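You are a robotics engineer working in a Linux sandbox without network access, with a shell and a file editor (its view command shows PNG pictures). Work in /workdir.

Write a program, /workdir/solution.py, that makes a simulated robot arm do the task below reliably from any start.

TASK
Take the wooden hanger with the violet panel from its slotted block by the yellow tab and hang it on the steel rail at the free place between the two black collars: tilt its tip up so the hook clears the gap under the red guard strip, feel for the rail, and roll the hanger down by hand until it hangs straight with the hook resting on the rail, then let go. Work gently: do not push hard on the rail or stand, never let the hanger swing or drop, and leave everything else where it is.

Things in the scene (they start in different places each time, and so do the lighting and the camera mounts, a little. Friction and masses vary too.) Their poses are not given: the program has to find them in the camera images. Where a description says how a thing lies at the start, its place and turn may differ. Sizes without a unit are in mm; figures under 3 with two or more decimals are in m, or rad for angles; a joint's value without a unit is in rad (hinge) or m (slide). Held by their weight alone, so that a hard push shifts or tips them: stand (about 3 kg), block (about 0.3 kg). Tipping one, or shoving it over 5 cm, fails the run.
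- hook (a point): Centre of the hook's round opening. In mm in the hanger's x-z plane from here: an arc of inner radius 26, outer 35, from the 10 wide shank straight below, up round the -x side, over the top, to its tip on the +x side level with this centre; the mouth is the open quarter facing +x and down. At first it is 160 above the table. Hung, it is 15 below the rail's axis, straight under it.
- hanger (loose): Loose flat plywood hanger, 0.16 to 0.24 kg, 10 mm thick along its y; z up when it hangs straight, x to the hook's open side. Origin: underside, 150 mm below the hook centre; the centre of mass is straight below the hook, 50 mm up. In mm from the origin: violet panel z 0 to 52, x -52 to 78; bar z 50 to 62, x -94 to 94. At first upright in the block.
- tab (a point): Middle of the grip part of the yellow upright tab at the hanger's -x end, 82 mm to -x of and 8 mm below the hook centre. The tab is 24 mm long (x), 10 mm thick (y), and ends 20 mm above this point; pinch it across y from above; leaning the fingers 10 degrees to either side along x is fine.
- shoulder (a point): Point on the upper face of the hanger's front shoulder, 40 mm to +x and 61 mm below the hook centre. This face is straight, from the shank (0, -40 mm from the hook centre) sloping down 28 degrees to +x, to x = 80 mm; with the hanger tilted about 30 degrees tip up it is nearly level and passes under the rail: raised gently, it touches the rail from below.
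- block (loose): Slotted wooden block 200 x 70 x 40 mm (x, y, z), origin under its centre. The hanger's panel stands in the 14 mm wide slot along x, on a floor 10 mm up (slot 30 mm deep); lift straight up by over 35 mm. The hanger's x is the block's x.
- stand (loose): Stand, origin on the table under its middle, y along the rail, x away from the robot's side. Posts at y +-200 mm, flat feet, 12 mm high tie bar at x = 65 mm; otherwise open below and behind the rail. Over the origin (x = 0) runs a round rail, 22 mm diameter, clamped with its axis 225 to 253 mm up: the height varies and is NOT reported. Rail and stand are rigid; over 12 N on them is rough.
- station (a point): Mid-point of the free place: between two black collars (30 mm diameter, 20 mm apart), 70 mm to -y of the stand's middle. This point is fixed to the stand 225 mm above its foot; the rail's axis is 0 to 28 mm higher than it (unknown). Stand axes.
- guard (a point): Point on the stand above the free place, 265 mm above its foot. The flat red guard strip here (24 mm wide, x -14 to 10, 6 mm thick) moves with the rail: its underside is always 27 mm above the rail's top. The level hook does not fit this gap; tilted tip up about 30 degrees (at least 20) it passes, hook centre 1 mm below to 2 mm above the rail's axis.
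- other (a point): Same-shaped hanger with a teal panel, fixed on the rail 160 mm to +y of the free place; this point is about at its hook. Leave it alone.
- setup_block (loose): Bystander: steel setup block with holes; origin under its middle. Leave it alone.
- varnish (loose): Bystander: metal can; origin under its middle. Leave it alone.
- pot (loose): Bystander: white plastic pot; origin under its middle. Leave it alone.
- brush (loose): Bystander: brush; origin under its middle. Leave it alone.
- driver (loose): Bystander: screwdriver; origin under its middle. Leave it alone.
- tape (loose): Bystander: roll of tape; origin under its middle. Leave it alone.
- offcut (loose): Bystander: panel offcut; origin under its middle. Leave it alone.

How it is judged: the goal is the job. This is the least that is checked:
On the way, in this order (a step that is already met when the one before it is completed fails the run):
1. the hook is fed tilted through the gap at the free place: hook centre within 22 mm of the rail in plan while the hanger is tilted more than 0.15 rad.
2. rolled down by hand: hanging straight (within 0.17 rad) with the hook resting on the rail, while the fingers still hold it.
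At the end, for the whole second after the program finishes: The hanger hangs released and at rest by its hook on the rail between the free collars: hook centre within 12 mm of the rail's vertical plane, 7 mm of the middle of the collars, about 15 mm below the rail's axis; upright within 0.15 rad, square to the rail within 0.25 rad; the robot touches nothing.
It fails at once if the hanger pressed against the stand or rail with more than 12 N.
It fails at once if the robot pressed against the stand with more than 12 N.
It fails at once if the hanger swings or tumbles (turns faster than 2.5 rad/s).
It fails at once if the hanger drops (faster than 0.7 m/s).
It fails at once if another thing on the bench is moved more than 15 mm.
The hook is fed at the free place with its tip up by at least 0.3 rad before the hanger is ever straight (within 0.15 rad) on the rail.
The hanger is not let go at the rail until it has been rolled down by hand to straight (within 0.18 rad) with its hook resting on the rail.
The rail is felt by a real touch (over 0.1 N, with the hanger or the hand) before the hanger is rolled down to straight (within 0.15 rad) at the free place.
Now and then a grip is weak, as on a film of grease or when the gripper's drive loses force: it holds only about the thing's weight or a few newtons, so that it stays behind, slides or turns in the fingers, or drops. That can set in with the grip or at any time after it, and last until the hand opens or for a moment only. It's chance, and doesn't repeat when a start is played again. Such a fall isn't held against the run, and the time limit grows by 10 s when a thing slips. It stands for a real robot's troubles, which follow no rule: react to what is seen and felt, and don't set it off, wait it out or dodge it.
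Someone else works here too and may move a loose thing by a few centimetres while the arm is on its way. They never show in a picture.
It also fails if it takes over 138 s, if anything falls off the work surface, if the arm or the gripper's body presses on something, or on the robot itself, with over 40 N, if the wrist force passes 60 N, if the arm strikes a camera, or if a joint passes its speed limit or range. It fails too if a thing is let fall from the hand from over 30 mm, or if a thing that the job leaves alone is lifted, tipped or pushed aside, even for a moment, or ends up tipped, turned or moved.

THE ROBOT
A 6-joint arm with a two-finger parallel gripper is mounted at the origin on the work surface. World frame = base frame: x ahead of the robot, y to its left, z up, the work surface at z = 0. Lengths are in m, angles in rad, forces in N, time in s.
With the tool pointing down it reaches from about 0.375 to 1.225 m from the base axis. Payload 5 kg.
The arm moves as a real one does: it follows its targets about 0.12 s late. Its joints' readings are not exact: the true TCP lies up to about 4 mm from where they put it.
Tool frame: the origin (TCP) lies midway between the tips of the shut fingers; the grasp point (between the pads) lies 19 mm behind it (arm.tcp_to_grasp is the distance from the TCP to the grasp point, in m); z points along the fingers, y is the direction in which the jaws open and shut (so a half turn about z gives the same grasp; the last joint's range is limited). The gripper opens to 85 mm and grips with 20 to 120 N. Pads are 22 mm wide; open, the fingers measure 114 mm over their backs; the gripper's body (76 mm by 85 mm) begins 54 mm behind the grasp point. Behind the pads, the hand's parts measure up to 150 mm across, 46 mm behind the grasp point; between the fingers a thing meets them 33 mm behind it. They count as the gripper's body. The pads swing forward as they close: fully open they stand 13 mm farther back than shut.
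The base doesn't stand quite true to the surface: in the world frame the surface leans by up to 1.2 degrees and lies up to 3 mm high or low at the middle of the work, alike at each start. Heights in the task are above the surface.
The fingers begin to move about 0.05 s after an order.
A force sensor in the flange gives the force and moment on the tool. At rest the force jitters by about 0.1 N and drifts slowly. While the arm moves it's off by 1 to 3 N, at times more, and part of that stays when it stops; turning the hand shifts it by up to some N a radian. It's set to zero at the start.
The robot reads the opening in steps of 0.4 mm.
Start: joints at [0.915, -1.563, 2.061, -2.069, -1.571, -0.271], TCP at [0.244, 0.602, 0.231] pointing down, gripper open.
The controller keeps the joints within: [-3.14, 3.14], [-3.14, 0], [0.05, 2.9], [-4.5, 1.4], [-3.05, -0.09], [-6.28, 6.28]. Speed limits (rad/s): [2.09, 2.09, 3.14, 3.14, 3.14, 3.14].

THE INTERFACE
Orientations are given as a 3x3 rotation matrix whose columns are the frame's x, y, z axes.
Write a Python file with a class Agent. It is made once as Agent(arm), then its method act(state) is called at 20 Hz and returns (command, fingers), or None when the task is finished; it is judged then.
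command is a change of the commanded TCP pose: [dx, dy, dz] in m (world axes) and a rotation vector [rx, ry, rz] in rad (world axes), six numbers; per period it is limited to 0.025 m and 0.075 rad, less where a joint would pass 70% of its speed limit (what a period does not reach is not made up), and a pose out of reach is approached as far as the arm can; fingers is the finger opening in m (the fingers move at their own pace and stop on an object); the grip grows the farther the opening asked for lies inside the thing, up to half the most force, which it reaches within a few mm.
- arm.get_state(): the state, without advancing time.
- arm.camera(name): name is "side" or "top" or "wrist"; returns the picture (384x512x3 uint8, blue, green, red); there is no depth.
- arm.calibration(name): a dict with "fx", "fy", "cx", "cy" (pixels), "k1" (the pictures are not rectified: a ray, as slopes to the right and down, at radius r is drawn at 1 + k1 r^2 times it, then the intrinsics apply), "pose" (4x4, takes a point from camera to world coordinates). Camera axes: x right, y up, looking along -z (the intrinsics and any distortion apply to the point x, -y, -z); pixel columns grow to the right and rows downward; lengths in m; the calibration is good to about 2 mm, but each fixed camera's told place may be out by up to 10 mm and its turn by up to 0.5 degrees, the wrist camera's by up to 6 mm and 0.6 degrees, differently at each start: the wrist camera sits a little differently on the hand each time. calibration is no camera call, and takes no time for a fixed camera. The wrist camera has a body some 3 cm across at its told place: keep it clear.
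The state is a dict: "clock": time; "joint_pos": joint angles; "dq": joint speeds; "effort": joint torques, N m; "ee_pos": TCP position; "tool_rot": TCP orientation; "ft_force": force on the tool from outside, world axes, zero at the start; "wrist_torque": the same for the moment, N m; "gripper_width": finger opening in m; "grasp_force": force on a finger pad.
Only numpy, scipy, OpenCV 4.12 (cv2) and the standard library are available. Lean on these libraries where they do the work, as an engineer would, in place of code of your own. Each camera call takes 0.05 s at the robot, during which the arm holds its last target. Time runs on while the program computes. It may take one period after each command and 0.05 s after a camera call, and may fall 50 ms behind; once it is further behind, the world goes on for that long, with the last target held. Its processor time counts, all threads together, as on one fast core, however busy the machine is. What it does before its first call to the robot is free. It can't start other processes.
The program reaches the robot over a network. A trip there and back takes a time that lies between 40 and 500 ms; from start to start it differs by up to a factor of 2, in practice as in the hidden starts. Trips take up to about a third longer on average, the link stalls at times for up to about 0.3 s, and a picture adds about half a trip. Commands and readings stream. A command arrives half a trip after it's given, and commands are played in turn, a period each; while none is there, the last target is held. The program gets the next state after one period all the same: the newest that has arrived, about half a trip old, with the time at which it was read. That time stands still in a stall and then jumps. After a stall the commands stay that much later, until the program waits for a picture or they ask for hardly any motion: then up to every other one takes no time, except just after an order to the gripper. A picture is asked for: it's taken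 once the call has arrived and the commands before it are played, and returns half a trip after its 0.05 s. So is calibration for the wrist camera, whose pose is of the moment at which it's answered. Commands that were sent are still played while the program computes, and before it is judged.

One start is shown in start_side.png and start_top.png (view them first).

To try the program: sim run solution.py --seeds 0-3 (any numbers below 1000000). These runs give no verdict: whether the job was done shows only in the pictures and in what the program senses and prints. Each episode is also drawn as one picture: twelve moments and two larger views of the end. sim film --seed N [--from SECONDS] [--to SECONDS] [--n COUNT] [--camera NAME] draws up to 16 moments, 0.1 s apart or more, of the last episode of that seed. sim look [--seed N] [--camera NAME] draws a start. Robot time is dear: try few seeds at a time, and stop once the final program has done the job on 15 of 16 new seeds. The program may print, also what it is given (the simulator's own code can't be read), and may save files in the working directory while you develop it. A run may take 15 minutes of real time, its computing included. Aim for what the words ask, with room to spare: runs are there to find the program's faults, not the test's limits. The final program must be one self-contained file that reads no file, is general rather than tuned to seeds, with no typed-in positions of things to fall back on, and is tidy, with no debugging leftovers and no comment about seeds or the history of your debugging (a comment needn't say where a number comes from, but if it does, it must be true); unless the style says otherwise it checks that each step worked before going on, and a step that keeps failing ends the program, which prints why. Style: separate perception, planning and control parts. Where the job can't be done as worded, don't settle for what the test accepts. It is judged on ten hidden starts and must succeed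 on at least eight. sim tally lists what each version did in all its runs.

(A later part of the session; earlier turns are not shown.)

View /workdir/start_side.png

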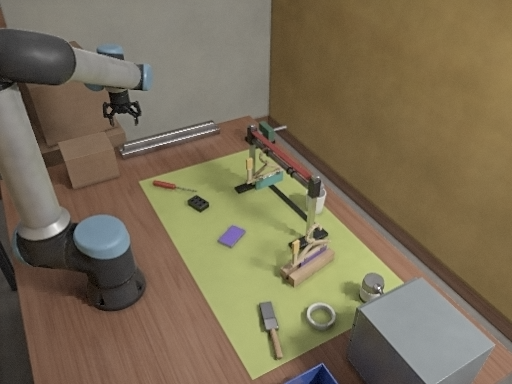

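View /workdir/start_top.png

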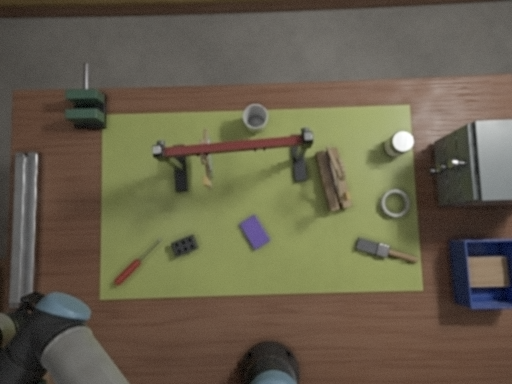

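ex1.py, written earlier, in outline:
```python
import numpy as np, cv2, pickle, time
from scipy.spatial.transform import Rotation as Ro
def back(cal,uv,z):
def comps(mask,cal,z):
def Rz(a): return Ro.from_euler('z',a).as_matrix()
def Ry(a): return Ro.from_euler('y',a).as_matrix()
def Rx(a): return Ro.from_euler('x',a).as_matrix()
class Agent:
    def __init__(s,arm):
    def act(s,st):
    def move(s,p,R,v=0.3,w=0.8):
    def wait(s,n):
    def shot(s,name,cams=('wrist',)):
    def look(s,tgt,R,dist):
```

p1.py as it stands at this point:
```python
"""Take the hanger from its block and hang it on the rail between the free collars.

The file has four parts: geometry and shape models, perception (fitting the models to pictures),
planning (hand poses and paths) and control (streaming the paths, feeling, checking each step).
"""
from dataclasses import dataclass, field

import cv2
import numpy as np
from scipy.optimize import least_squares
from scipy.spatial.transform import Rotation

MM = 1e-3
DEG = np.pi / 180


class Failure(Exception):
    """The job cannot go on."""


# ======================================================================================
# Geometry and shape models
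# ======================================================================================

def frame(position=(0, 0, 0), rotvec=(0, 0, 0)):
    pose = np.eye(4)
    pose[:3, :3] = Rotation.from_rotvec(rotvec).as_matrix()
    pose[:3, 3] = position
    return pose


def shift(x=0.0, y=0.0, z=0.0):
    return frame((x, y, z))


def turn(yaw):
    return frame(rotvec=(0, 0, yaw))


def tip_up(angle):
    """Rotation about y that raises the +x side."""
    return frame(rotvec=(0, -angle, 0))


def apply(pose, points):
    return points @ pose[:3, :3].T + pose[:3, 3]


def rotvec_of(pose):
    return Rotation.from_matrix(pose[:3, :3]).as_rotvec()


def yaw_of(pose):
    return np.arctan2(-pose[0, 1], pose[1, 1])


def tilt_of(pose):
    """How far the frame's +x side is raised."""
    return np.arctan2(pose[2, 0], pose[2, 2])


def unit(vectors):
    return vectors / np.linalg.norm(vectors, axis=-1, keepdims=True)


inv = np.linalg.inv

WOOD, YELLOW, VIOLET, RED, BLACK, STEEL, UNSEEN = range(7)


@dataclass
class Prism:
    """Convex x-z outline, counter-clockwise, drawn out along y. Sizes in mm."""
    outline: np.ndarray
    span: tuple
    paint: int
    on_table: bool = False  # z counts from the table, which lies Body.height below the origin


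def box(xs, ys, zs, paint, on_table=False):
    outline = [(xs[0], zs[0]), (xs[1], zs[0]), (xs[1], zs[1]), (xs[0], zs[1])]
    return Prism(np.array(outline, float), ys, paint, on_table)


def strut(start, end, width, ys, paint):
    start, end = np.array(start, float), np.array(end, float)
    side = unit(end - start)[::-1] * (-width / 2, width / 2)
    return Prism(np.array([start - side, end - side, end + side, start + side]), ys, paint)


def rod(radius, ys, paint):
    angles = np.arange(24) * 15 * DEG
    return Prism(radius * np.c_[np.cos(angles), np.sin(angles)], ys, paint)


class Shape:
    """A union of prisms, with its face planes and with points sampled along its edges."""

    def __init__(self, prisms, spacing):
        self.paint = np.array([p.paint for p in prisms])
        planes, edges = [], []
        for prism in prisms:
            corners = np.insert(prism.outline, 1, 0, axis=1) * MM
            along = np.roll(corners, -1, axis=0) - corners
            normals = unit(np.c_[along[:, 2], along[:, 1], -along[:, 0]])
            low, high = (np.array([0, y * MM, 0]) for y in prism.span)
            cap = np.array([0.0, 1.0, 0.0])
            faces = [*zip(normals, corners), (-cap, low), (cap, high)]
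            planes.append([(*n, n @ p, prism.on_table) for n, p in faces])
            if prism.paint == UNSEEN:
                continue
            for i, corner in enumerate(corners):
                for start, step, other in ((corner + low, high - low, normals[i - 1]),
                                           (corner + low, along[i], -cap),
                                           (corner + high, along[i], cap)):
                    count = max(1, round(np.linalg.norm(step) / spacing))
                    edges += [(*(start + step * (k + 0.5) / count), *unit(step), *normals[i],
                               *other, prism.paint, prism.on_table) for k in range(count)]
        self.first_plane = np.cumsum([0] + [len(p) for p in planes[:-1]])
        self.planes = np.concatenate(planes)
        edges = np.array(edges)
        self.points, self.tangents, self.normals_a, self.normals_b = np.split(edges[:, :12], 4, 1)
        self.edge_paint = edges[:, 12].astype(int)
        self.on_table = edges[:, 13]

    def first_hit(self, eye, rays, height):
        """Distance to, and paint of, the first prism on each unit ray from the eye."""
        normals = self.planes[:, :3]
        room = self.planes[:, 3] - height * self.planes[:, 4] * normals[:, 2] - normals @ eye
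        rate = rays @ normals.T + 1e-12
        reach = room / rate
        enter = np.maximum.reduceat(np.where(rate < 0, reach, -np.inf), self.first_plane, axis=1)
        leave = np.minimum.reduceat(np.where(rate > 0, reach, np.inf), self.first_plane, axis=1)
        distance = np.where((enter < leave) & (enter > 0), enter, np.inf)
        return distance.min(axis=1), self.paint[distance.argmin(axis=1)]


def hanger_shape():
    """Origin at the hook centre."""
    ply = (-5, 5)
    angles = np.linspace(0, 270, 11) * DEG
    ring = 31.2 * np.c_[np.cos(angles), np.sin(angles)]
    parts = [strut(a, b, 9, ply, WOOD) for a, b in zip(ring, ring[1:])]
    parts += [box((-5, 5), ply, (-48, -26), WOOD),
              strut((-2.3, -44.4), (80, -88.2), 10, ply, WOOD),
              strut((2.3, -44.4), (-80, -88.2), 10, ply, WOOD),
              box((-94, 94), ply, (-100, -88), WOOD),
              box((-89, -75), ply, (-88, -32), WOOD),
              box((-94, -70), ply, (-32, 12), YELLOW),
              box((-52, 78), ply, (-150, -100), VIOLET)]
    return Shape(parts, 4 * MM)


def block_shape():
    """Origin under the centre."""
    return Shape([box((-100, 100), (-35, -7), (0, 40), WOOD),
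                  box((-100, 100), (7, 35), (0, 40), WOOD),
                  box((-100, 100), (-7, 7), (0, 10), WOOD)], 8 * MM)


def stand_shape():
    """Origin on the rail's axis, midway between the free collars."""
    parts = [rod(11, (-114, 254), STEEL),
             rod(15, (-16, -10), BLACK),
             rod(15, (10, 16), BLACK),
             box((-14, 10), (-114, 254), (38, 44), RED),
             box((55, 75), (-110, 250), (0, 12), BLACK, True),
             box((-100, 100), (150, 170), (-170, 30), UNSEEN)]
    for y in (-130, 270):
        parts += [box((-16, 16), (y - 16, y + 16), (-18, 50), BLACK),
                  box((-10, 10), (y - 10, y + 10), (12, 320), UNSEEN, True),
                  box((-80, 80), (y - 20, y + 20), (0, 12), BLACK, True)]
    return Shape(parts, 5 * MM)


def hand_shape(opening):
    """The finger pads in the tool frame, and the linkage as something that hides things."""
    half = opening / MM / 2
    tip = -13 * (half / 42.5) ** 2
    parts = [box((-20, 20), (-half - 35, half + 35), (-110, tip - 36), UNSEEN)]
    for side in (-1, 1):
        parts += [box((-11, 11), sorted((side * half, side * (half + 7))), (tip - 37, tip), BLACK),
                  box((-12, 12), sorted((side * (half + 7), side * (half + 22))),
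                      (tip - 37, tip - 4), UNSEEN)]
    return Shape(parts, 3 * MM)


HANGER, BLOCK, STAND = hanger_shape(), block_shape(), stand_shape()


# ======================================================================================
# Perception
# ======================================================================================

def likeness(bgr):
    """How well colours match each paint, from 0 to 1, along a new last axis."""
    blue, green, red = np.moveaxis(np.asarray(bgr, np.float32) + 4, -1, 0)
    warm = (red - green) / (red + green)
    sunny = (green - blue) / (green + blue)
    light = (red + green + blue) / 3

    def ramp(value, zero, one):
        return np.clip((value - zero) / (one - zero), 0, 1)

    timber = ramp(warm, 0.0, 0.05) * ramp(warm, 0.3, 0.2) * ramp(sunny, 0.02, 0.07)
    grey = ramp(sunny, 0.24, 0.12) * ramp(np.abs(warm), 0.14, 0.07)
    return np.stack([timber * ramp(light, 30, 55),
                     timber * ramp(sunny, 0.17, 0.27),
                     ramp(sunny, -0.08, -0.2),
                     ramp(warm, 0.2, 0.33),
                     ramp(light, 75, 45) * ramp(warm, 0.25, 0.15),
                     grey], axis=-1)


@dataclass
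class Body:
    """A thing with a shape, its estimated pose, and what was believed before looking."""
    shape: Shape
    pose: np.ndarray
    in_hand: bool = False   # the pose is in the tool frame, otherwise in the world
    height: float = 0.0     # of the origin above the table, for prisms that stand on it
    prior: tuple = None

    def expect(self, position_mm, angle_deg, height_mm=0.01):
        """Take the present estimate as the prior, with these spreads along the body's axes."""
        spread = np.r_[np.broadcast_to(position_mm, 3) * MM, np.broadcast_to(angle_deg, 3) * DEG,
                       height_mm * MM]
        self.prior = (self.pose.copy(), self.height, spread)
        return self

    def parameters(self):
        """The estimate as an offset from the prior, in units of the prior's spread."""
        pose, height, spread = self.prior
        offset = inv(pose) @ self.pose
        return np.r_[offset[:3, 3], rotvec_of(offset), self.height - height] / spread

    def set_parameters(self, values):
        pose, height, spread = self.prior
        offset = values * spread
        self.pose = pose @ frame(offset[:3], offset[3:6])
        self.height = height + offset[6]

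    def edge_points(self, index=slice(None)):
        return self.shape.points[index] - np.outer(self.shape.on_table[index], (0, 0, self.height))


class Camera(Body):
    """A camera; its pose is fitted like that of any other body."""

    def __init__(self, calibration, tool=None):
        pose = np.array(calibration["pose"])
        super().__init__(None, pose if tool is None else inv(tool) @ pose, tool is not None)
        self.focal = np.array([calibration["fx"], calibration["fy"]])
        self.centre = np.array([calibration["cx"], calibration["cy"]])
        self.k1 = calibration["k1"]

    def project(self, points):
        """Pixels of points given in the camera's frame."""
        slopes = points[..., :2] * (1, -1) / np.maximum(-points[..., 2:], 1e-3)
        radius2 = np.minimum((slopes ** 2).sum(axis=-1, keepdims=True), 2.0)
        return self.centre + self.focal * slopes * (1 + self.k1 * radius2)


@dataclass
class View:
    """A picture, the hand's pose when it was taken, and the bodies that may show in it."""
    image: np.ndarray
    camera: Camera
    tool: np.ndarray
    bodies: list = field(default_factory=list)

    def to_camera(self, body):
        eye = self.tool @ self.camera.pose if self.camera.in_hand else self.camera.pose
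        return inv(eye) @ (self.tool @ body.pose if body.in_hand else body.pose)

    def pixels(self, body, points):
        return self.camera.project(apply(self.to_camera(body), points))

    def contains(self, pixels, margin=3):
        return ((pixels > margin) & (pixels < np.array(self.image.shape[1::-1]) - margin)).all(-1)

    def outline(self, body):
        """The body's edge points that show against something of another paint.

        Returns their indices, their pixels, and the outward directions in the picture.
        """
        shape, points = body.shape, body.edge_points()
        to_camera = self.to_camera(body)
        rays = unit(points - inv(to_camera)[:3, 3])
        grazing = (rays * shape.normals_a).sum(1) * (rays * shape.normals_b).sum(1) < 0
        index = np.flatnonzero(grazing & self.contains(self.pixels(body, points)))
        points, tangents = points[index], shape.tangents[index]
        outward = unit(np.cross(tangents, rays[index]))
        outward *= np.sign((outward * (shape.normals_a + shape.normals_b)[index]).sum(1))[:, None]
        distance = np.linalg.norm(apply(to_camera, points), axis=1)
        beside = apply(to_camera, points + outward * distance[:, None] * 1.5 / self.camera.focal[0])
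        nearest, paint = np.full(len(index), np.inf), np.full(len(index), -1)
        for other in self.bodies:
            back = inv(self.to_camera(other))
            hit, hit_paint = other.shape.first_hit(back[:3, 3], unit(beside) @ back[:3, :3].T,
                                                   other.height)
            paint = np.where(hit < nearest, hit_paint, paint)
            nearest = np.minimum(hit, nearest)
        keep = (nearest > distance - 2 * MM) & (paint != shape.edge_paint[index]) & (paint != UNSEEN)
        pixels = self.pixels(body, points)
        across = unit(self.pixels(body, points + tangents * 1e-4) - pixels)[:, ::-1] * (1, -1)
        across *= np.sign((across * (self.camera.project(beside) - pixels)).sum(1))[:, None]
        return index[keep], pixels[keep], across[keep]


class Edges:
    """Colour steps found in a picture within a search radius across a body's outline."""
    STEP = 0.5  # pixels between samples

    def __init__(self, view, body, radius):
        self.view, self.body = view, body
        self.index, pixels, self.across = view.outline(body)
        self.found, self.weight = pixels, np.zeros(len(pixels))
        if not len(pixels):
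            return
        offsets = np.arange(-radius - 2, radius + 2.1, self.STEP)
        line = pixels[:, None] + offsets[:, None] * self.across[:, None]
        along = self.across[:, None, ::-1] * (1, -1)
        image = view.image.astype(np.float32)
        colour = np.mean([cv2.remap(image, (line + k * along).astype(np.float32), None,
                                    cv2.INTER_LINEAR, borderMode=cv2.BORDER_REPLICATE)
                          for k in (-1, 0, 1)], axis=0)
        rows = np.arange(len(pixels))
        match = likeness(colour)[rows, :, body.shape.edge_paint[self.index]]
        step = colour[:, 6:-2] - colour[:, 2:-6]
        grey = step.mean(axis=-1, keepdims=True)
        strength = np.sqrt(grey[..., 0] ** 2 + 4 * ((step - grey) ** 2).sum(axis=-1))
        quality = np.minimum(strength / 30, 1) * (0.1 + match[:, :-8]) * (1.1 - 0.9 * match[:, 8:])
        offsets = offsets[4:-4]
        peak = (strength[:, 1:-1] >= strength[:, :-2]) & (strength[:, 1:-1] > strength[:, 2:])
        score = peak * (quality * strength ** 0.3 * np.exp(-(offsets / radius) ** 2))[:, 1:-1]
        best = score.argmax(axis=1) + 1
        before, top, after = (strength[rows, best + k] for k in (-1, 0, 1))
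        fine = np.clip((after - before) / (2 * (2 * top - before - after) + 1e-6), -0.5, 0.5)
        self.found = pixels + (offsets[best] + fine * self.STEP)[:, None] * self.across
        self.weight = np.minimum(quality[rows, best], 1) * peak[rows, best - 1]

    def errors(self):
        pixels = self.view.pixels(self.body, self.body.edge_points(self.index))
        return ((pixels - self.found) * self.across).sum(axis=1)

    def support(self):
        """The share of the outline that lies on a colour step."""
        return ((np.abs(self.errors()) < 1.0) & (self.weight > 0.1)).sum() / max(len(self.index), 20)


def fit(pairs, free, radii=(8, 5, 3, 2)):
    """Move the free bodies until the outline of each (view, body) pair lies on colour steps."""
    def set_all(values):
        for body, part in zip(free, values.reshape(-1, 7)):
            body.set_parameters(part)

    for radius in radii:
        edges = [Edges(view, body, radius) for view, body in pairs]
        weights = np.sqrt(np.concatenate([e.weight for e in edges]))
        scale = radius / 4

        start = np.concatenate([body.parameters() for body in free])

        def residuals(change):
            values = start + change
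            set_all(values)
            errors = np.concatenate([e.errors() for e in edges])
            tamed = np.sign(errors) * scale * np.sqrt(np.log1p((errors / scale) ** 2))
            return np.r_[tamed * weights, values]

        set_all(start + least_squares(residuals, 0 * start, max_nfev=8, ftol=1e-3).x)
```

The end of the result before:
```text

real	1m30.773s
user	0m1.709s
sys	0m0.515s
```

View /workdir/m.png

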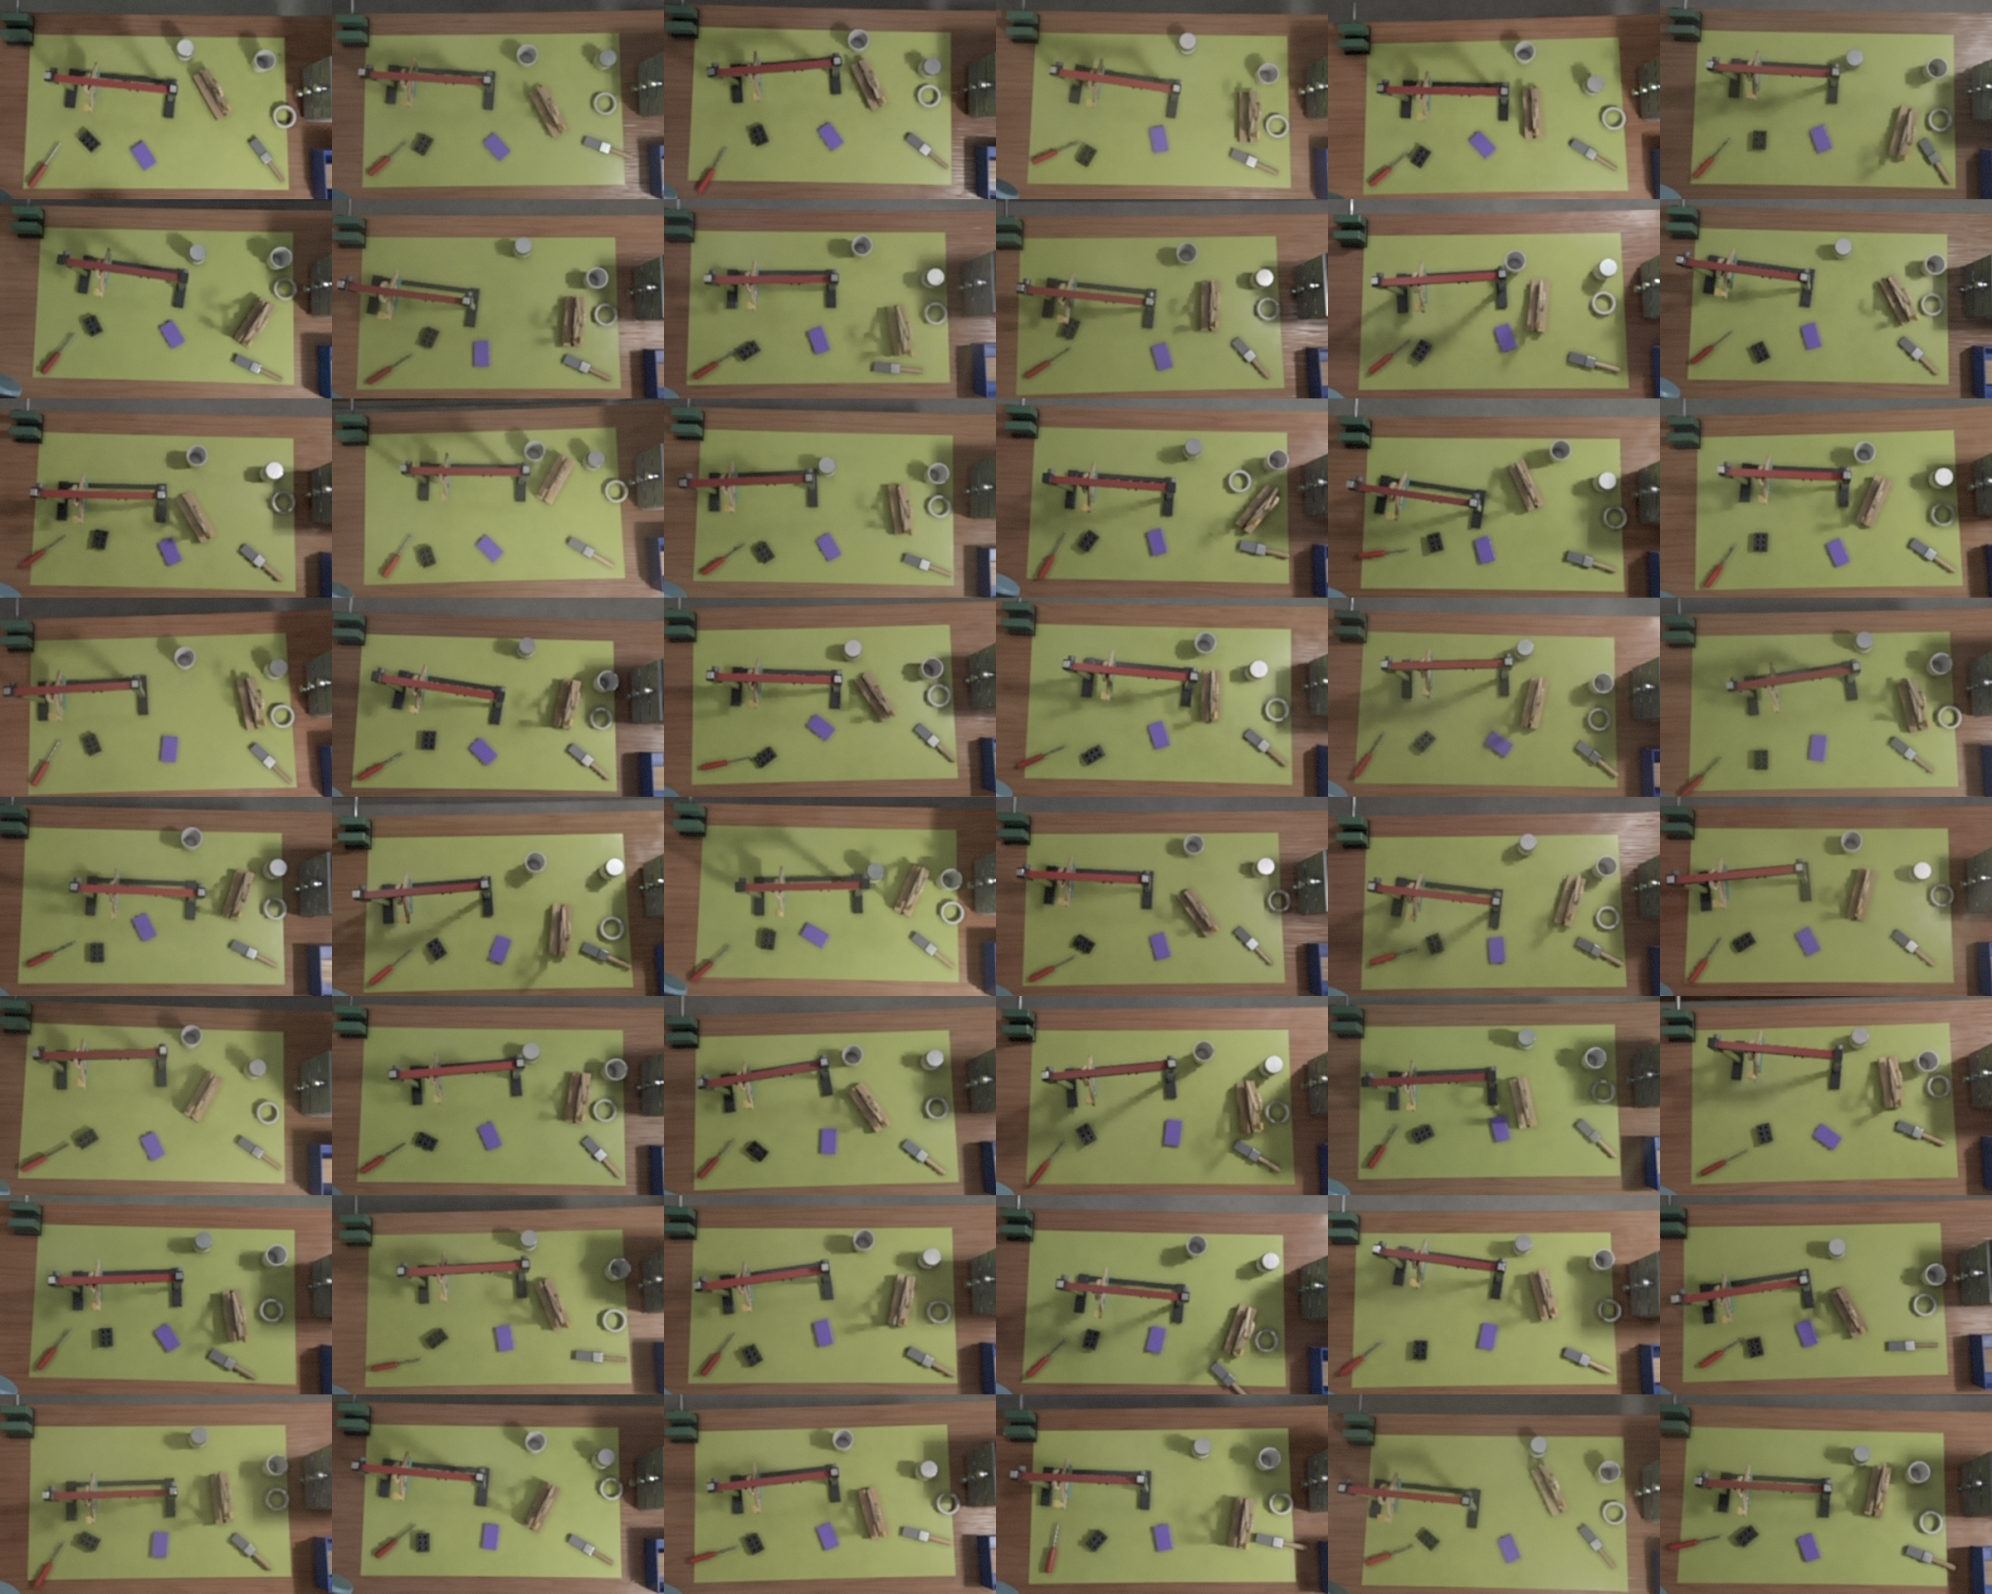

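```bash
cd /workdir; cat > p2.py <<'E'


def search(view, body, *axes):
    """Move the body to the grid point at which the picture's colours suit its outline best.

    Each axis is a list of small poses; they are applied to the body one after the other.
    """
    index, pixels, across = view.outline(body)
    if len(index) < 20:
        return
    pick = np.linspace(0, len(index) - 1, min(len(index), 150)).astype(int)
    index, across = index[pick], across[pick]
    moves = np.eye(4)[None]
    for axis in axes:
        moves = (moves[:, None] @ np.array(axis)).reshape(-1, 4, 4)
    poses = (view.to_camera(body) @ moves).astype(np.float32)
    points = body.edge_points(index).astype(np.float32)
    pixels = view.camera.project(points @ poses[:, :3, :3].swapaxes(1, 2) + poses[:, None, :3, 3])
    maps = cv2.GaussianBlur(likeness(view.image), (0, 0), 1.5)
    score = np.zeros(len(moves))
    for paint in np.unique(body.shape.edge_paint[index]):
        mine = body.shape.edge_paint[index] == paint
        inside, outside = (cv2.remap(maps[..., paint].copy(),
                                     (pixels[:, mine] + side * across[mine]).astype(np.float32),
                                     None, cv2.INTER_LINEAR, borderMode=cv2.BORDER_REPLICATE)
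                           for side in (-3, 3))
        score += (inside - outside).sum(axis=1)
    body.pose = body.pose @ moves[score.argmax()]


def find_bar(view, paint, height, length, width):
    """Pose of the level rectangle of this paint and size; x along it, pointing ahead or left."""
    cell = 4 * MM
    xs, ys = np.meshgrid(np.arange(0.25, 1.0, cell), np.arange(-0.65, 0.65, cell))
    plane = np.dstack([xs, ys, np.full_like(xs, height)])
    pixels = view.camera.project(apply(inv(view.camera.pose), plane)).astype(np.float32)
    plan = cv2.remap(likeness(view.image)[..., paint].copy(), pixels, None, cv2.INTER_LINEAR)
    half = int(length / 2 / cell) + 8
    dx, dy = np.meshgrid(*[np.arange(-half, half + 1) * cell] * 2)
    best = (-np.inf, None)
    for yaw in np.arange(-88, 92, 4) * DEG:
        beyond = np.maximum(np.abs(dx * np.cos(yaw) + dy * np.sin(yaw)) - length / 2,
                            np.abs(dy * np.cos(yaw) - dx * np.sin(yaw)) - width / 2)
        inside, rim = beyond <= 0, (beyond > 0) & (beyond < 20 * MM)
        response = cv2.filter2D(plan, -1, inside / inside.sum() - rim / rim.sum())
        if response.max() > best[0]:
            best = (response.max(), frame(plane.reshape(-1, 3)[response.argmax()], (0, 0, yaw)))
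    if best[0] < 0.3:
        raise Failure("the top camera does not show both the stand and the block")
    return best[1]


# ======================================================================================
# Planning
# ======================================================================================

class Kinematics:
    """The arm's Denavit-Hartenberg model, with the joint readings' offsets as fitted unknowns."""
    D = np.array([0.181, 0, 0, 0.174, 0.120, 0.290])
    A = np.array([0, -0.613, -0.571, 0, 0, 0])
    TWIST = np.array([90, 0, 0, 90, -90, 0]) * DEG
    BASE, FLANGE = turn(np.pi), turn(-np.pi / 2)
    LOW = np.array([-3.14, -3.14, 0.05, -4.5, -3.05, -6.28])
    HIGH = np.array([3.14, 0, 2.9, 1.4, -0.09, 6.28])
    OFFSET_SPREAD = 0.003

    def __init__(self):
        self.offsets = np.zeros(6)

    def parameters(self):
        return np.r_[self.offsets / self.OFFSET_SPREAD, 0]

    def set_parameters(self, values):
        self.offsets = values[:6] * self.OFFSET_SPREAD

    def link(self, i, angle):
        c, s, ct, st = np.cos(angle), np.sin(angle), np.cos(self.TWIST[i]), np.sin(self.TWIST[i])
        return np.array([[c, -s * ct, s * st, self.A[i] * c], [s, c * ct, -c * st, self.A[i] * s],
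                         [0, st, ct, self.D[i]], [0, 0, 0, 1]])

    def read_pose(self, joints):
        """The tool pose that the robot reports at these joint readings."""
        pose = self.BASE
        for i, angle in enumerate(joints):
            pose = pose @ self.link(i, angle)
        return pose @ self.FLANGE

    def true_pose(self, joints):
        return self.read_pose(joints + self.offsets)

    def joints(self, tool):
        """Joint readings, elbow up and wrist down, that put the tool at a pose; None if none do."""
        pose = self.BASE.T @ tool @ self.FLANGE.T
        wrist = pose[:3, 3] - self.D[5] * pose[:3, 2]
        if np.hypot(*wrist[:2]) <= self.D[3]:
            return None
        q = np.zeros(6)
        q[0] = np.arctan2(-wrist[1], -wrist[0]) - np.arcsin(self.D[3] / np.hypot(*wrist[:2]))
        axis = np.array([np.sin(q[0]), -np.cos(q[0]), 0]) @ pose[:3, :3]
        q[4], q[5] = -np.arccos(axis[2]), np.arctan2(axis[1], -axis[0])
        planar = inv(self.link(0, q[0])) @ pose @ inv(self.link(4, q[4]) @ self.link(5, q[5]))
        (x, y), (upper, fore) = -planar[:2, 3], -self.A[1:3]
        bend = (x * x + y * y - upper ** 2 - fore ** 2) / (2 * upper * fore)
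        if abs(bend) >= 1:
            return None
        q[2] = np.arccos(bend)
        q[1] = np.arctan2(y, x) - np.arctan2(fore * np.sin(q[2]), upper + fore * bend)
        q[3] = (np.arctan2(planar[1, 0], planar[0, 0]) - q[1] - q[2] + 4.6) % (2 * np.pi) - 4.6
        q -= self.offsets
        return q if np.all((q > self.LOW) & (q < self.HIGH)) else None
E
cat p1.py p2.py > pp.py; cat > t3.py <<'E'
import pickle,time,pp as S
from pp import *
np.set_printoptions(precision=3,suppress=True,linewidth=150)
V,log=pickle.load(open('d/e1.pkl','rb'))
K=Kinematics()
print(max(abs(K.joints(K.read_pose(s['joint_pos']))-s['joint_pos']).max() for s in log), K.read_pose(log[0]['joint_pos']))
cal=V[0][3]
def corners(im):
    f=im.astype(float);m=((f[...,1]>f[...,2])&(f[...,1]>1.35*f[...,0])).astype(np.uint8)
    m=cv2.morphologyEx(m,cv2.MORPH_OPEN,np.ones((5,5)))
    c=max(cv2.findContours(m,0,1)[0],key=cv2.contourArea)[:,0].astype(float)
    return np.array([c[(c@d).argmax()] for d in ((1,1),(1,-1),(-1,-1),(-1,1))])
from ex1 import back
M=back(cal,corners(V[0][2]),0)
out=[]
for s in range(60):
    im=cv2.imread(f'tops/{s}.png');c=corners(im);cam=Camera(cal);P=cam.pose.copy()
    r=least_squares(lambda x:np.r_[(cam.project(apply(inv(P@frame(x[:3],x[3:])),M))-c).ravel(),x[:3]/.02,x[3:]/.03],np.zeros(6))
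    cam.pose=P@frame(r.x[:3],r.x[3:]); v=View(im,cam,None)
    t=time.time();g=find_bar(v,RED,.283,.368,.024);b=find_bar(v,WOOD,.04,.2,.074)
    g=g@turn(-np.sign(yaw_of(g))*np.pi/2)@shift(.002,-.07,-.044)
    rel=(inv(g)@b)
    print(s,round(r.cost,1),g[:2,3],round(yaw_of(g)/DEG),b[:2,3],round(yaw_of(b)/DEG),rel[:2,3],round(time.time()-t,2))
    out.append((g,b@shift(z=-.04)))
pickle.dump(out,open('d/layouts.pkl','wb'))
E
OMP_NUM_THREADS=1 python3 t3.py
```

```text
1.3322676295501878e-15 [[ 0.375  0.927  0.     0.244]
 [ 0.927 -0.375  0.     0.602]
 [ 0.     0.    -1.     0.231]
 [ 0.     0.     0.     1.   ]]
Traceback (most recent call last):
  File "/workdir/t3.py", line 20, in <module>
    t=time.time();g=find_bar(v,RED,.283,.368,.024);b=find_bar(v,WOOD,.04,.2,.074)
                    ~~~~~~~~^^^^^^^^^^^^^^^^^^^^^^
  File "/workdir/pp.py", line 421, in find_bar
    raise Failure("the top camera does not show both the stand and the block")
pp.Failure: the top camera does not show both the stand and the block
```

```bash
cd /workdir; cat > t4.py <<'E'
from pp import *
rows=[]
for f in ['tops/0.png','tops/58.png','tops/4.png','d/e1_h3_wrist.png','d/e1_s1_wrist.png','d/e1_h1_side.png']:
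    im=cv2.imread(f);L=likeness(im); x=im.astype(float)+4
    warm=(x[...,2]-x[...,1])/(x[...,2]+x[...,1]); sunny=(x[...,1]-x[...,0])/(x[...,1]+x[...,0])
    g=lambda a:cv2.applyColorMap(np.clip(a*255,0,255).astype(np.uint8),cv2.COLORMAP_JET)
    rows.append(np.hstack([im,g(warm/.4),g(sunny/.4),(L[...,[BLACK,WOOD,RED]]*255).astype(np.uint8)])[40:330])
cv2.imwrite('m.png',np.vstack(rows))
E
python3 t4.py
```

View /workdir/m.png

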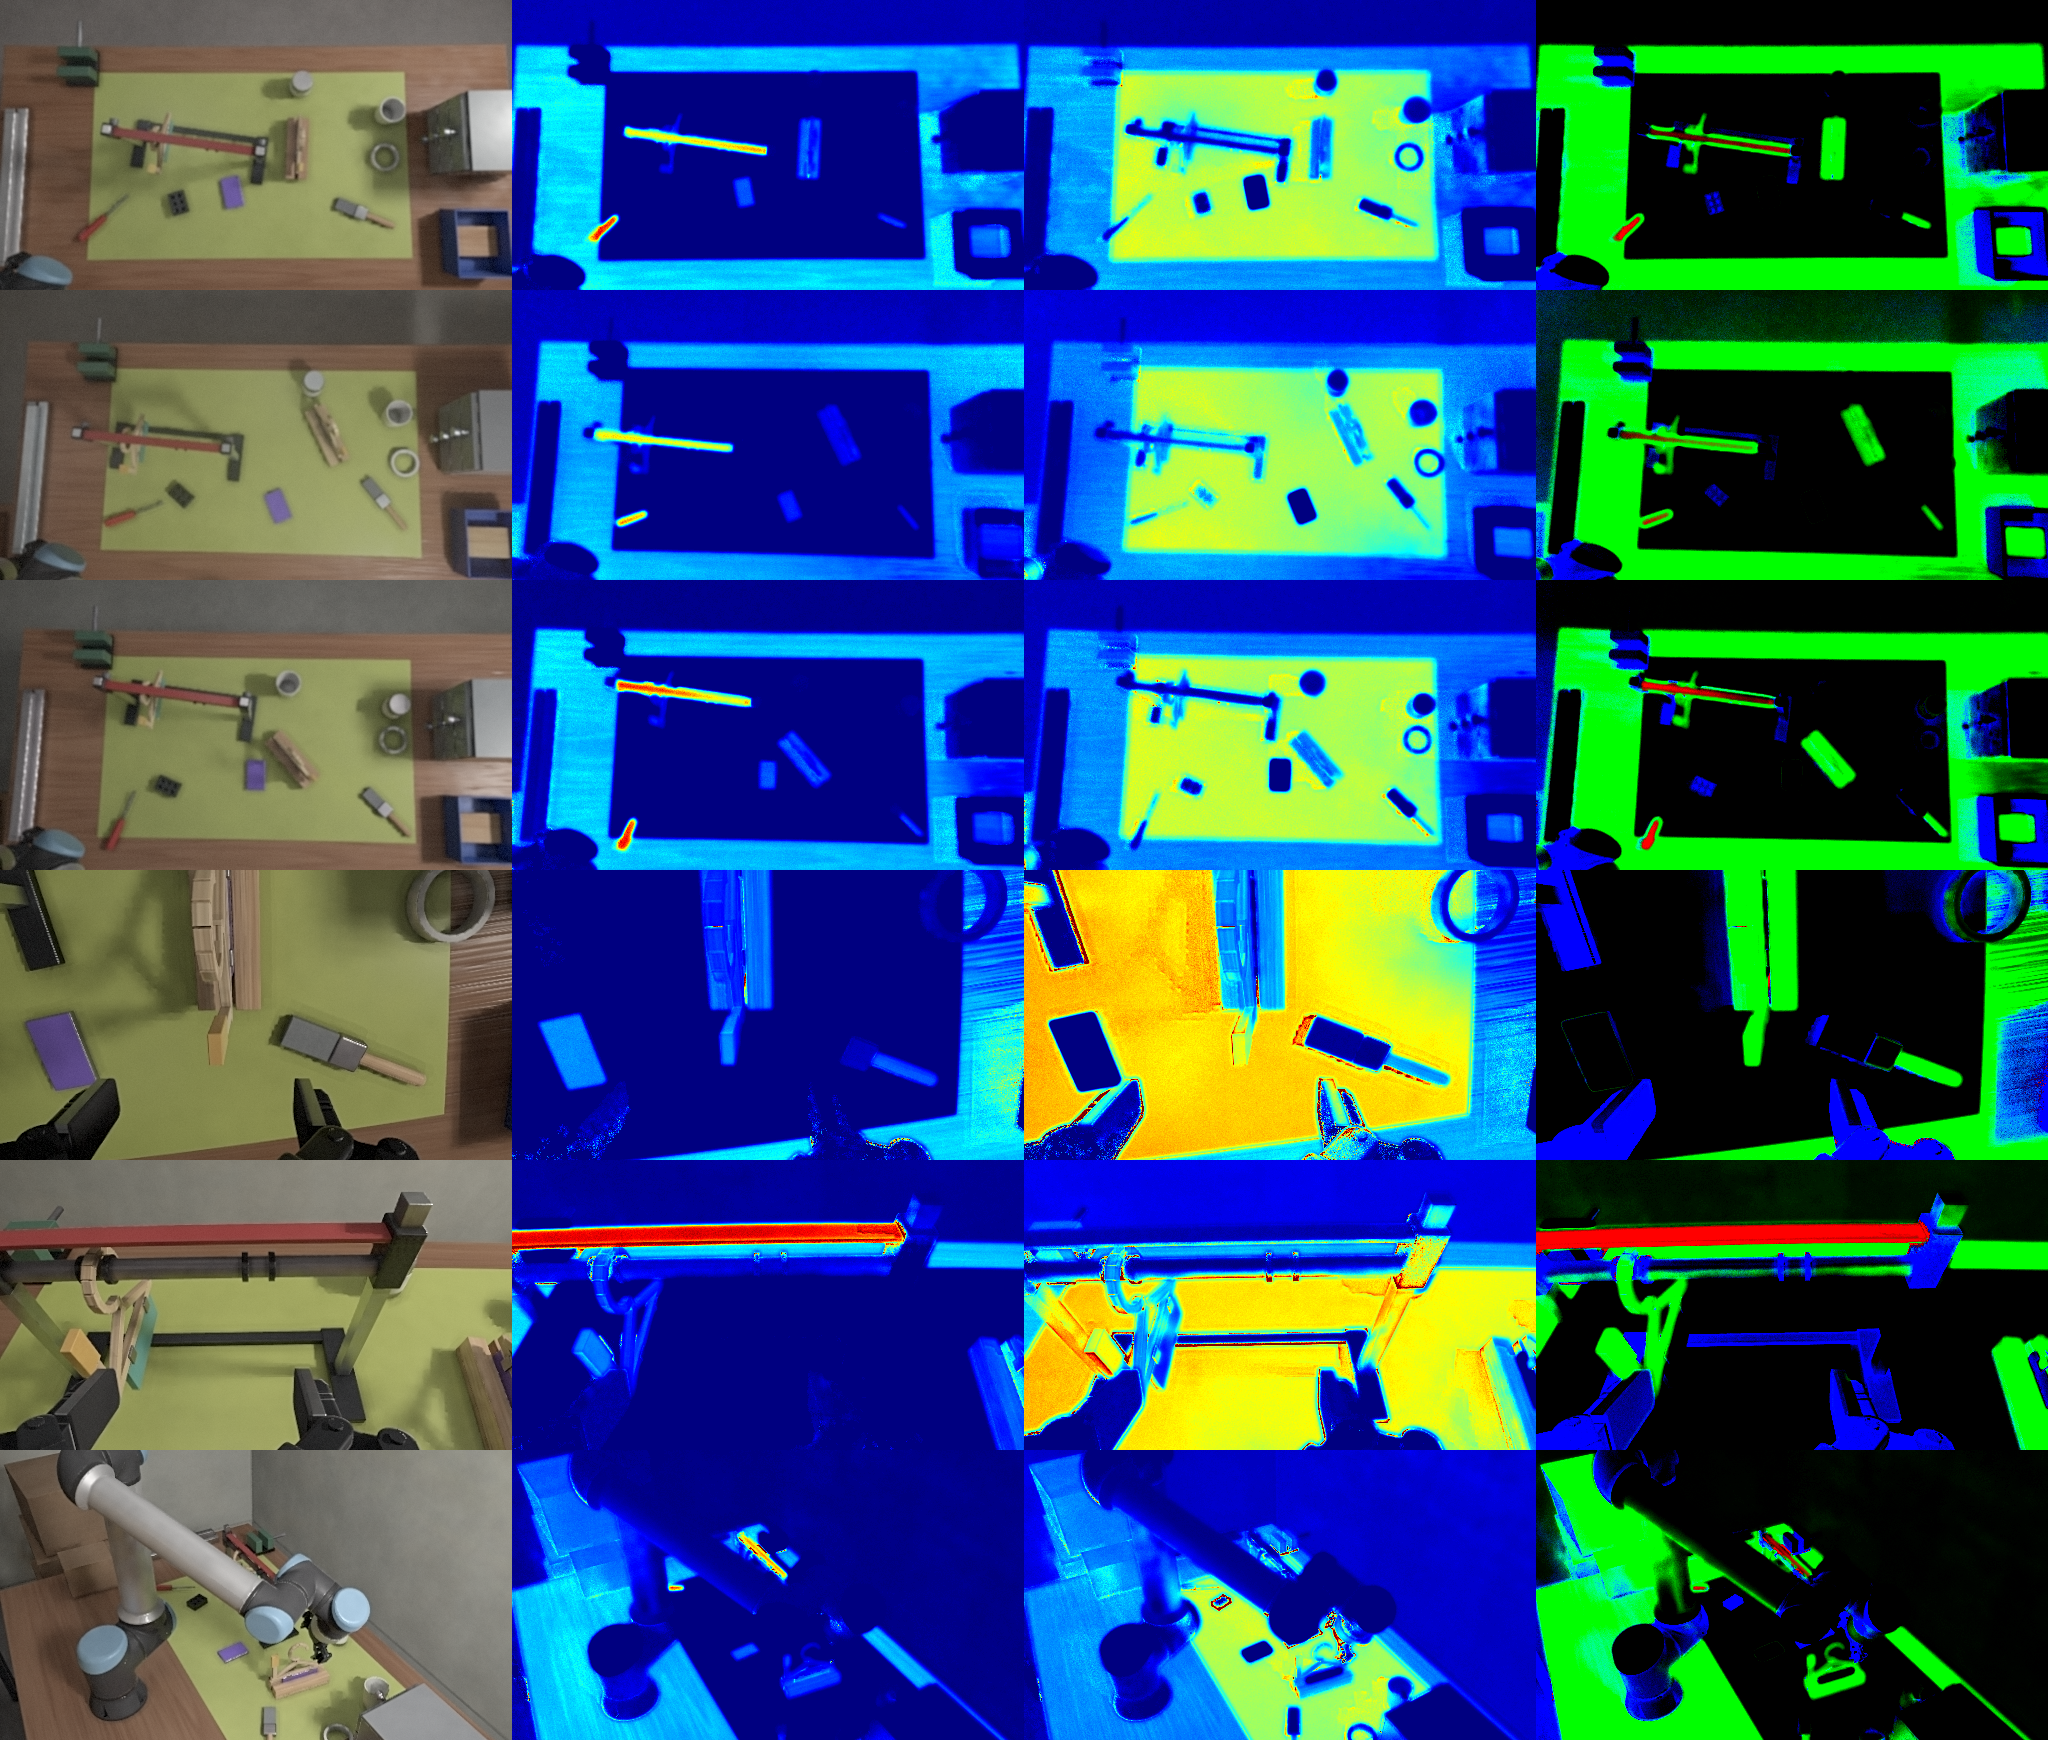

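```bash
cd /workdir; sed -i 's/ramp(warm, 0.2, 0.33),/ramp(warm, 0.12, 0.22),/; s/timber = ramp(warm, 0.0, 0.05)/timber = ramp(warm, -0.005, 0.035)/' p1.py; sed -i 's/best\[0\] < 0.3/best[0] < 0.25/; s/    return best\[1\]/    print(round(best[0],2),end=" ")#DBG\n    return best[1]/' p2.py; cat p1.py p2.py > pp.py; sed -i '/#DBG/d' p2.py; cat >> t3.py <<'E'
w=[]
for s in range(60):
    x=cv2.imread(f'tops/{s}.png')[120:270,130:380].astype(float)+4
    w.append([np.median((x[...,2]-x[...,1])/(x[...,2]+x[...,1])),np.median(x.mean(-1))])
print(np.percentile(w,[0,10,50,90,100],axis=0))
E
OMP_NUM_THREADS=1 python3 t3.py
```

```text
1.3322676295501878e-15 [[ 0.375  0.927  0.     0.244]
 [ 0.927 -0.375  0.     0.602]
 [ 0.     0.    -1.     0.231]
 [ 0.     0.     0.     1.   ]]
0.72 0.85 0 2.2 [0.5838 0.1127] -10 [ 0.598 -0.142] 0 [ 0.0582 -0.2484] 0.29
0.62 0.86 1 7.5 [0.6913 0.1006] 6 [ 0.658 -0.21 ] 4 [-0.0656 -0.3054] 0.29
0.82 0.79 2 1.2 [ 0.5767 -0.0238] -6 [ 0.566 -0.274] -24 [ 0.0155 -0.2499] 0.3
0.81 0.86 3 0.2 [0.6184 0.1001] 2 [ 0.554 -0.254] -8 [-0.0768 -0.3516] 0.3
0.85 0.81 4 13.3 [0.6807 0.1682] -6 [ 0.51  -0.114] 40 [-0.1402 -0.2985] 0.29
0.69 0.73 5 2.8 [0.5976 0.224 ] -2 [ 0.51 -0.37] -8 [-0.0668 -0.5967] 0.29
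0.56 0.84 6 2.2 [0.5736 0.16  ] -2 [ 0.538 -0.162] 8 [-0.0243 -0.323 ] 0.29
0.77 0.75 7 1.7 [0.5807 0.1282] -6 [ 0.522 -0.286] 8 [-0.0151 -0.418 ] 0.29
0.81 0.76 8 1.2 [0.6273 0.1966] 6 [ 0.566 -0.306] -24 [-0.1135 -0.4934] 0.29
0.83 0.81 9 6.3 [0.6233 0.1886] 6 [ 0.558 -0.158] -36 [-0.1012 -0.3379] 0.29
0.57 0.78 10 1.4 [0.6887 0.1042] -6 [ 0.61  -0.294] -12 [-0.0366 -0.4042] 0.29
0.73 0.8 11 1.5 [0.5478 0.1967] -10 [ 0.546 -0.17 ] 24 [ 0.0619 -0.3615] 0.29
0.8 0.86 12 29.1 [0.6087 0.0722] -6 [ 0.61  -0.214] 32 [ 0.0312 -0.2845] 0.3
0.75 0.8 13 133.1 [0.6656 0.152 ] -2 [ 0.542 -0.238] 28 [-0.1099 -0.394 ] 0.3
0.85 0.82 14 40.6 [0.6793 0.0806] 6 [ 0.638 -0.186] 28 [-0.0689 -0.2608] 0.29
0.72 0.8 15 5.6 [0.6207 0.0842] -6 [ 0.518 -0.342] 0 [-0.0576 -0.4346] 0.29
0.83 0.88 16 23.1 [0.6336 0.108 ] -2 [ 0.554 -0.142] 0 [-0.0708 -0.2526] 0.3
0.76 0.72 17 40.5 [0.6816 0.112 ] -2 [ 0.462 -0.31 ] -16 [-0.2047 -0.4294] 0.29
0.79 0.86 18 1.4 [0.6407 0.0722] -6 [ 0.482 -0.346] -32 [-0.1141 -0.4325] 0.28
0.63 0.75 19 1.6 [0.5927 0.2162] -6 [ 0.506 -0.326] -4 [-0.0295 -0.5483] 0.28
0.82 0.78 20 43.0 [0.6184 0.0841] 2 [ 0.446 -0.318] 8 [-0.1864 -0.3958] 0.28
0.64 0.85 21 3.3 [0.5887 0.1442] -6 [ 0.57  -0.226] -4 [ 0.0201 -0.3701] 0.28
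0.82 0.83 22 7.5 [0.6424 0.1081] 2 [ 0.566 -0.166] -8 [-0.086  -0.2713] 0.28
0.81 0.75 23 0.8 [0.6407 0.1882] -6 [ 0.574 -0.302] 28 [-0.0151 -0.4945] 0.28
0.72 0.85 24 1.7 [0.5816 0.16  ] -2 [ 0.522 -0.114] 32 [-0.05   -0.2759] 0.28
0.72 0.86 25 9.6 [0.6496 0.024 ] -2 [ 0.646 -0.246] -32 [ 0.0059 -0.2699] 0.29
0.77 0.78 26 33.4 [0.6113 0.2046] 6 [ 0.538 -0.298] 8 [-0.1254 -0.4922] 0.3
0.85 0.7 27 0.9 [0.5976 0.104 ] -2 [ 0.534 -0.386] -36 [-0.0464 -0.4919] 0.3
0.67 0.88 28 1.0 [0.5847 0.2002] -6 [ 0.658 -0.122] 24 [ 0.1066 -0.3127] 0.29
0.78 0.87 29 2.9 [0.6536 0.068 ] -2 [ 0.578 -0.178] -24 [-0.0669 -0.2485] 0.3
0.79 0.64 30 21.3 [0.6344 0.2441] 2 [ 0.558 -0.338] 8 [-0.0967 -0.5791] 0.3
0.77 0.72 31 19.7 [0.6198 0.1167] -10 [ 0.586 -0.302] -16 [ 0.0394 -0.4182] 0.29
0.85 0.87 32 2.7 [0.6176 0.088 ] -2 [ 0.566 -0.198] 32 [-0.0415 -0.2876] 0.29
0.8 0.89 33 1.3 [0.6336 0.024 ] -2 [ 0.582 -0.19 ] 0 [-0.0441 -0.2156] 0.29
0.77 0.78 34 14.1 [0.6904 0.0801] 2 [ 0.574 -0.178] -12 [-0.1254 -0.2539] 0.3
0.57 0.74 35 27.2 [0.6633 0.0366] 6 [ 0.558 -0.338] 12 [-0.1439 -0.3615] 0.29
0.82 0.81 36 1.6 [ 0.5856 -0.004 ] -2 [ 0.598 -0.322] -20 [ 0.0235 -0.3173] 0.29
0.74 0.72 37 139.6 [0.6184 0.1721] 2 [ 0.462 -0.246] -8 [-0.1709 -0.4124] 0.29
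0.73 0.83 38 39.8 [0.5784 0.0081] 2 [ 0.594 -0.33 ] -24 [ 0.0037 -0.3384] 0.29
0.86 0.82 39 35.6 [0.6296 0.164 ] -2 [ 0.518 -0.174] 36 [-0.0997 -0.3417] 0.29
0.68 0.7 40 65.6 [0.5767 0.1402] -6 [ 0.578 -0.314] -20 [ 0.0488 -0.4515] 0.3
0.82 0.82 41 40.4 [0.6233 0.2086] 6 [ 0.578 -0.162] -16 [-0.0838 -0.3638] 0.3
0.74 0.85 42 26.5 [0.7064 0.1321] 2 [ 0.578 -0.174] -28 [-0.139  -0.3014] 0.3
0.88 0.77 43 1.7 [0.6593 0.0526] 6 [ 0.582 -0.322] -8 [-0.116  -0.3645] 0.3
0.77 0.84 44 3.0 [0.6633 0.1286] 6 [ 0.546 -0.17 ] 32 [-0.1479 -0.2847] 0.31
0.84 0.63 45 34.8 [0.6433 0.1006] 6 [ 0.538 -0.338] 0 [-0.1506 -0.4252] 0.3
0.83 0.88 46 1.7 [0.6104 0.1281] 2 [ 0.538 -0.122] 12 [-0.0811 -0.2474] 0.3
0.84 0.72 47 2.7 [0.7047 0.0762] -6 [ 0.622 -0.266] 0 [-0.0465 -0.3489] 0.3
0.83 0.82 48 16.8 [0.6264 0.1041] 2 [ 0.506 -0.262] 8 [-0.1331 -0.3617] 0.3
0.84 0.82 49 2.8 [0.6664 0.0441] 2 [ 0.554 -0.214] 20 [-0.1214 -0.254 ] 0.3
0.81 0.75 50 12.6 [0.6441 0.1174] 10 [ 0.566 -0.306] -12 [-0.1505 -0.4034] 0.29
0.75 0.68 51 30.8 [0.6007 0.0602] -6 [ 0.462 -0.318] -20 [-0.0984 -0.3906] 0.29
0.76 0.79 52 1.6 [0.6838 0.0847] -10 [ 0.594 -0.222] 12 [-0.0352 -0.3177] 0.29
0.82 0.86 53 3.0 [0.5833 0.1766] 6 [ 0.498 -0.122] 28 [-0.1161 -0.288 ] 0.29
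0.65 0.84 54 2.2 [0.5624 0.0961] 2 [ 0.554 -0.238] 4 [-0.0201 -0.3336] 0.3
0.77 0.89 55 1.9 [0.6167 0.1842] -6 [ 0.522 -0.19 ] -28 [-0.055 -0.382] 0.29
0.82 0.74 56 2.5 [0.6193 0.1046] 6 [ 0.498 -0.186] 12 [-0.151  -0.2763] 0.3
0.79 0.77 57 1.4 [0.6216 0.204 ] -2 [ 0.474 -0.302] -8 [-0.1298 -0.5108] 0.31
0.71 0.84 58 4.6 [0.5727 0.2362] -6 [ 0.634 -0.206] 24 [ 0.1072 -0.4333] 0.31
0.65 0.84 59 4.1 [0.5896 0.104 ] -2 [ 0.61  -0.234] -12 [ 0.0322 -0.3371] 0.31
[[ -0.0267 121.3333]
 [ -0.0233 122.3333]
 [ -0.0198 126.3333]
 [ -0.0164 133.7   ]
 [ -0.0143 136.6667]]
```

```bash
cd /workdir; cat p1.py p2.py > pp.py; cat > t5.py <<'E'
import pickle
from pp import *
np.set_printoptions(precision=2,suppress=True,linewidth=150)
L=pickle.load(open('d/layouts.pkl','rb'));K=Kinematics()
L+=[(shift(.55,0,.225)@turn(a*DEG),None) for a in(-10,0,10)]
for lean in (0,-8):
  G=frame((0,0,-.0187),(np.pi,0,0))@tip_up(-lean*DEG)@shift(.082,0,.008)
  for x,z,th in((-150,-15,0),(-105,-15,22),(-66,0,35),(-66,0,32),(0,0,35)):
    Q=[]
    for g,b in L:
        g=g.copy();g[2,3]=.225
        q=K.joints(g@shift(x*MM,0,z*MM)@tip_up(th*DEG)@inv(G)); Q.append(q if q is not None else np.full(6,9))
    Q=np.array(Q);print(lean,x,th,'elbow',np.sort(Q[:60,2])[[0,30,-8,-4,-3,-2,-1]],Q[60:,2],'worst',Q[Q[:60,2].argmax()])
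E
python3 t5.py
```

```text
0 -150 0 elbow [2.37 2.47 2.52 2.55 2.56 2.56 2.56] [2.58 2.59 2.58] worst [-0.27 -2.2   2.56 -1.94 -1.57 -0.31]
0 -105 22 elbow [2.53 2.64 2.69 2.73 2.73 2.74 2.74] [2.76 2.76 2.74] worst [-0.33 -2.2   2.74 -2.47 -1.44 -0.34]
0 -66 35 elbow [2.56 2.68 2.75 2.79 2.8  2.81 2.81] [2.84 2.84 2.81] worst [-0.34 -2.03  2.81 -2.93 -1.36 -0.31]
0 -66 32 elbow [2.54 2.66 2.72 2.76 2.77 2.78 2.78] [2.81 2.81 2.78] worst [-0.33 -2.06  2.78 -2.83 -1.38 -0.31]
0 0 35 elbow [2.45 2.58 2.65 2.69 2.7  2.7  2.71] [2.74 2.75 2.74] worst [-0.26 -1.8   2.71 -3.07 -1.4  -0.24]
-8 -150 0 elbow [2.3  2.4  2.45 2.49 2.5  2.5  2.5 ] [2.52 2.53 2.53] worst [-0.24 -2.1   2.5  -1.84 -1.61 -0.27]
-8 -105 22 elbow [2.46 2.56 2.62 2.65 2.66 2.66 2.67] [2.69 2.69 2.68] worst [-0.29 -2.13  2.67 -2.34 -1.49 -0.31]
-8 -66 35 elbow [2.5  2.61 2.67 2.72 2.72 2.73 2.73] [2.76 2.76 2.74] worst [-0.3  -2.03  2.73 -2.72 -1.42 -0.3 ]
-8 -66 32 elbow [2.47 2.59 2.65 2.69 2.69 2.7  2.7 ] [2.73 2.73 2.71] worst [-0.28 -2.04  2.7  -2.64 -1.44 -0.29]
-8 0 35 elbow [2.39 2.51 2.58 2.62 2.63 2.63 2.64] [2.67 2.67 2.66] worst [-0.23 -1.83  2.64 -2.84 -1.45 -0.24]
```

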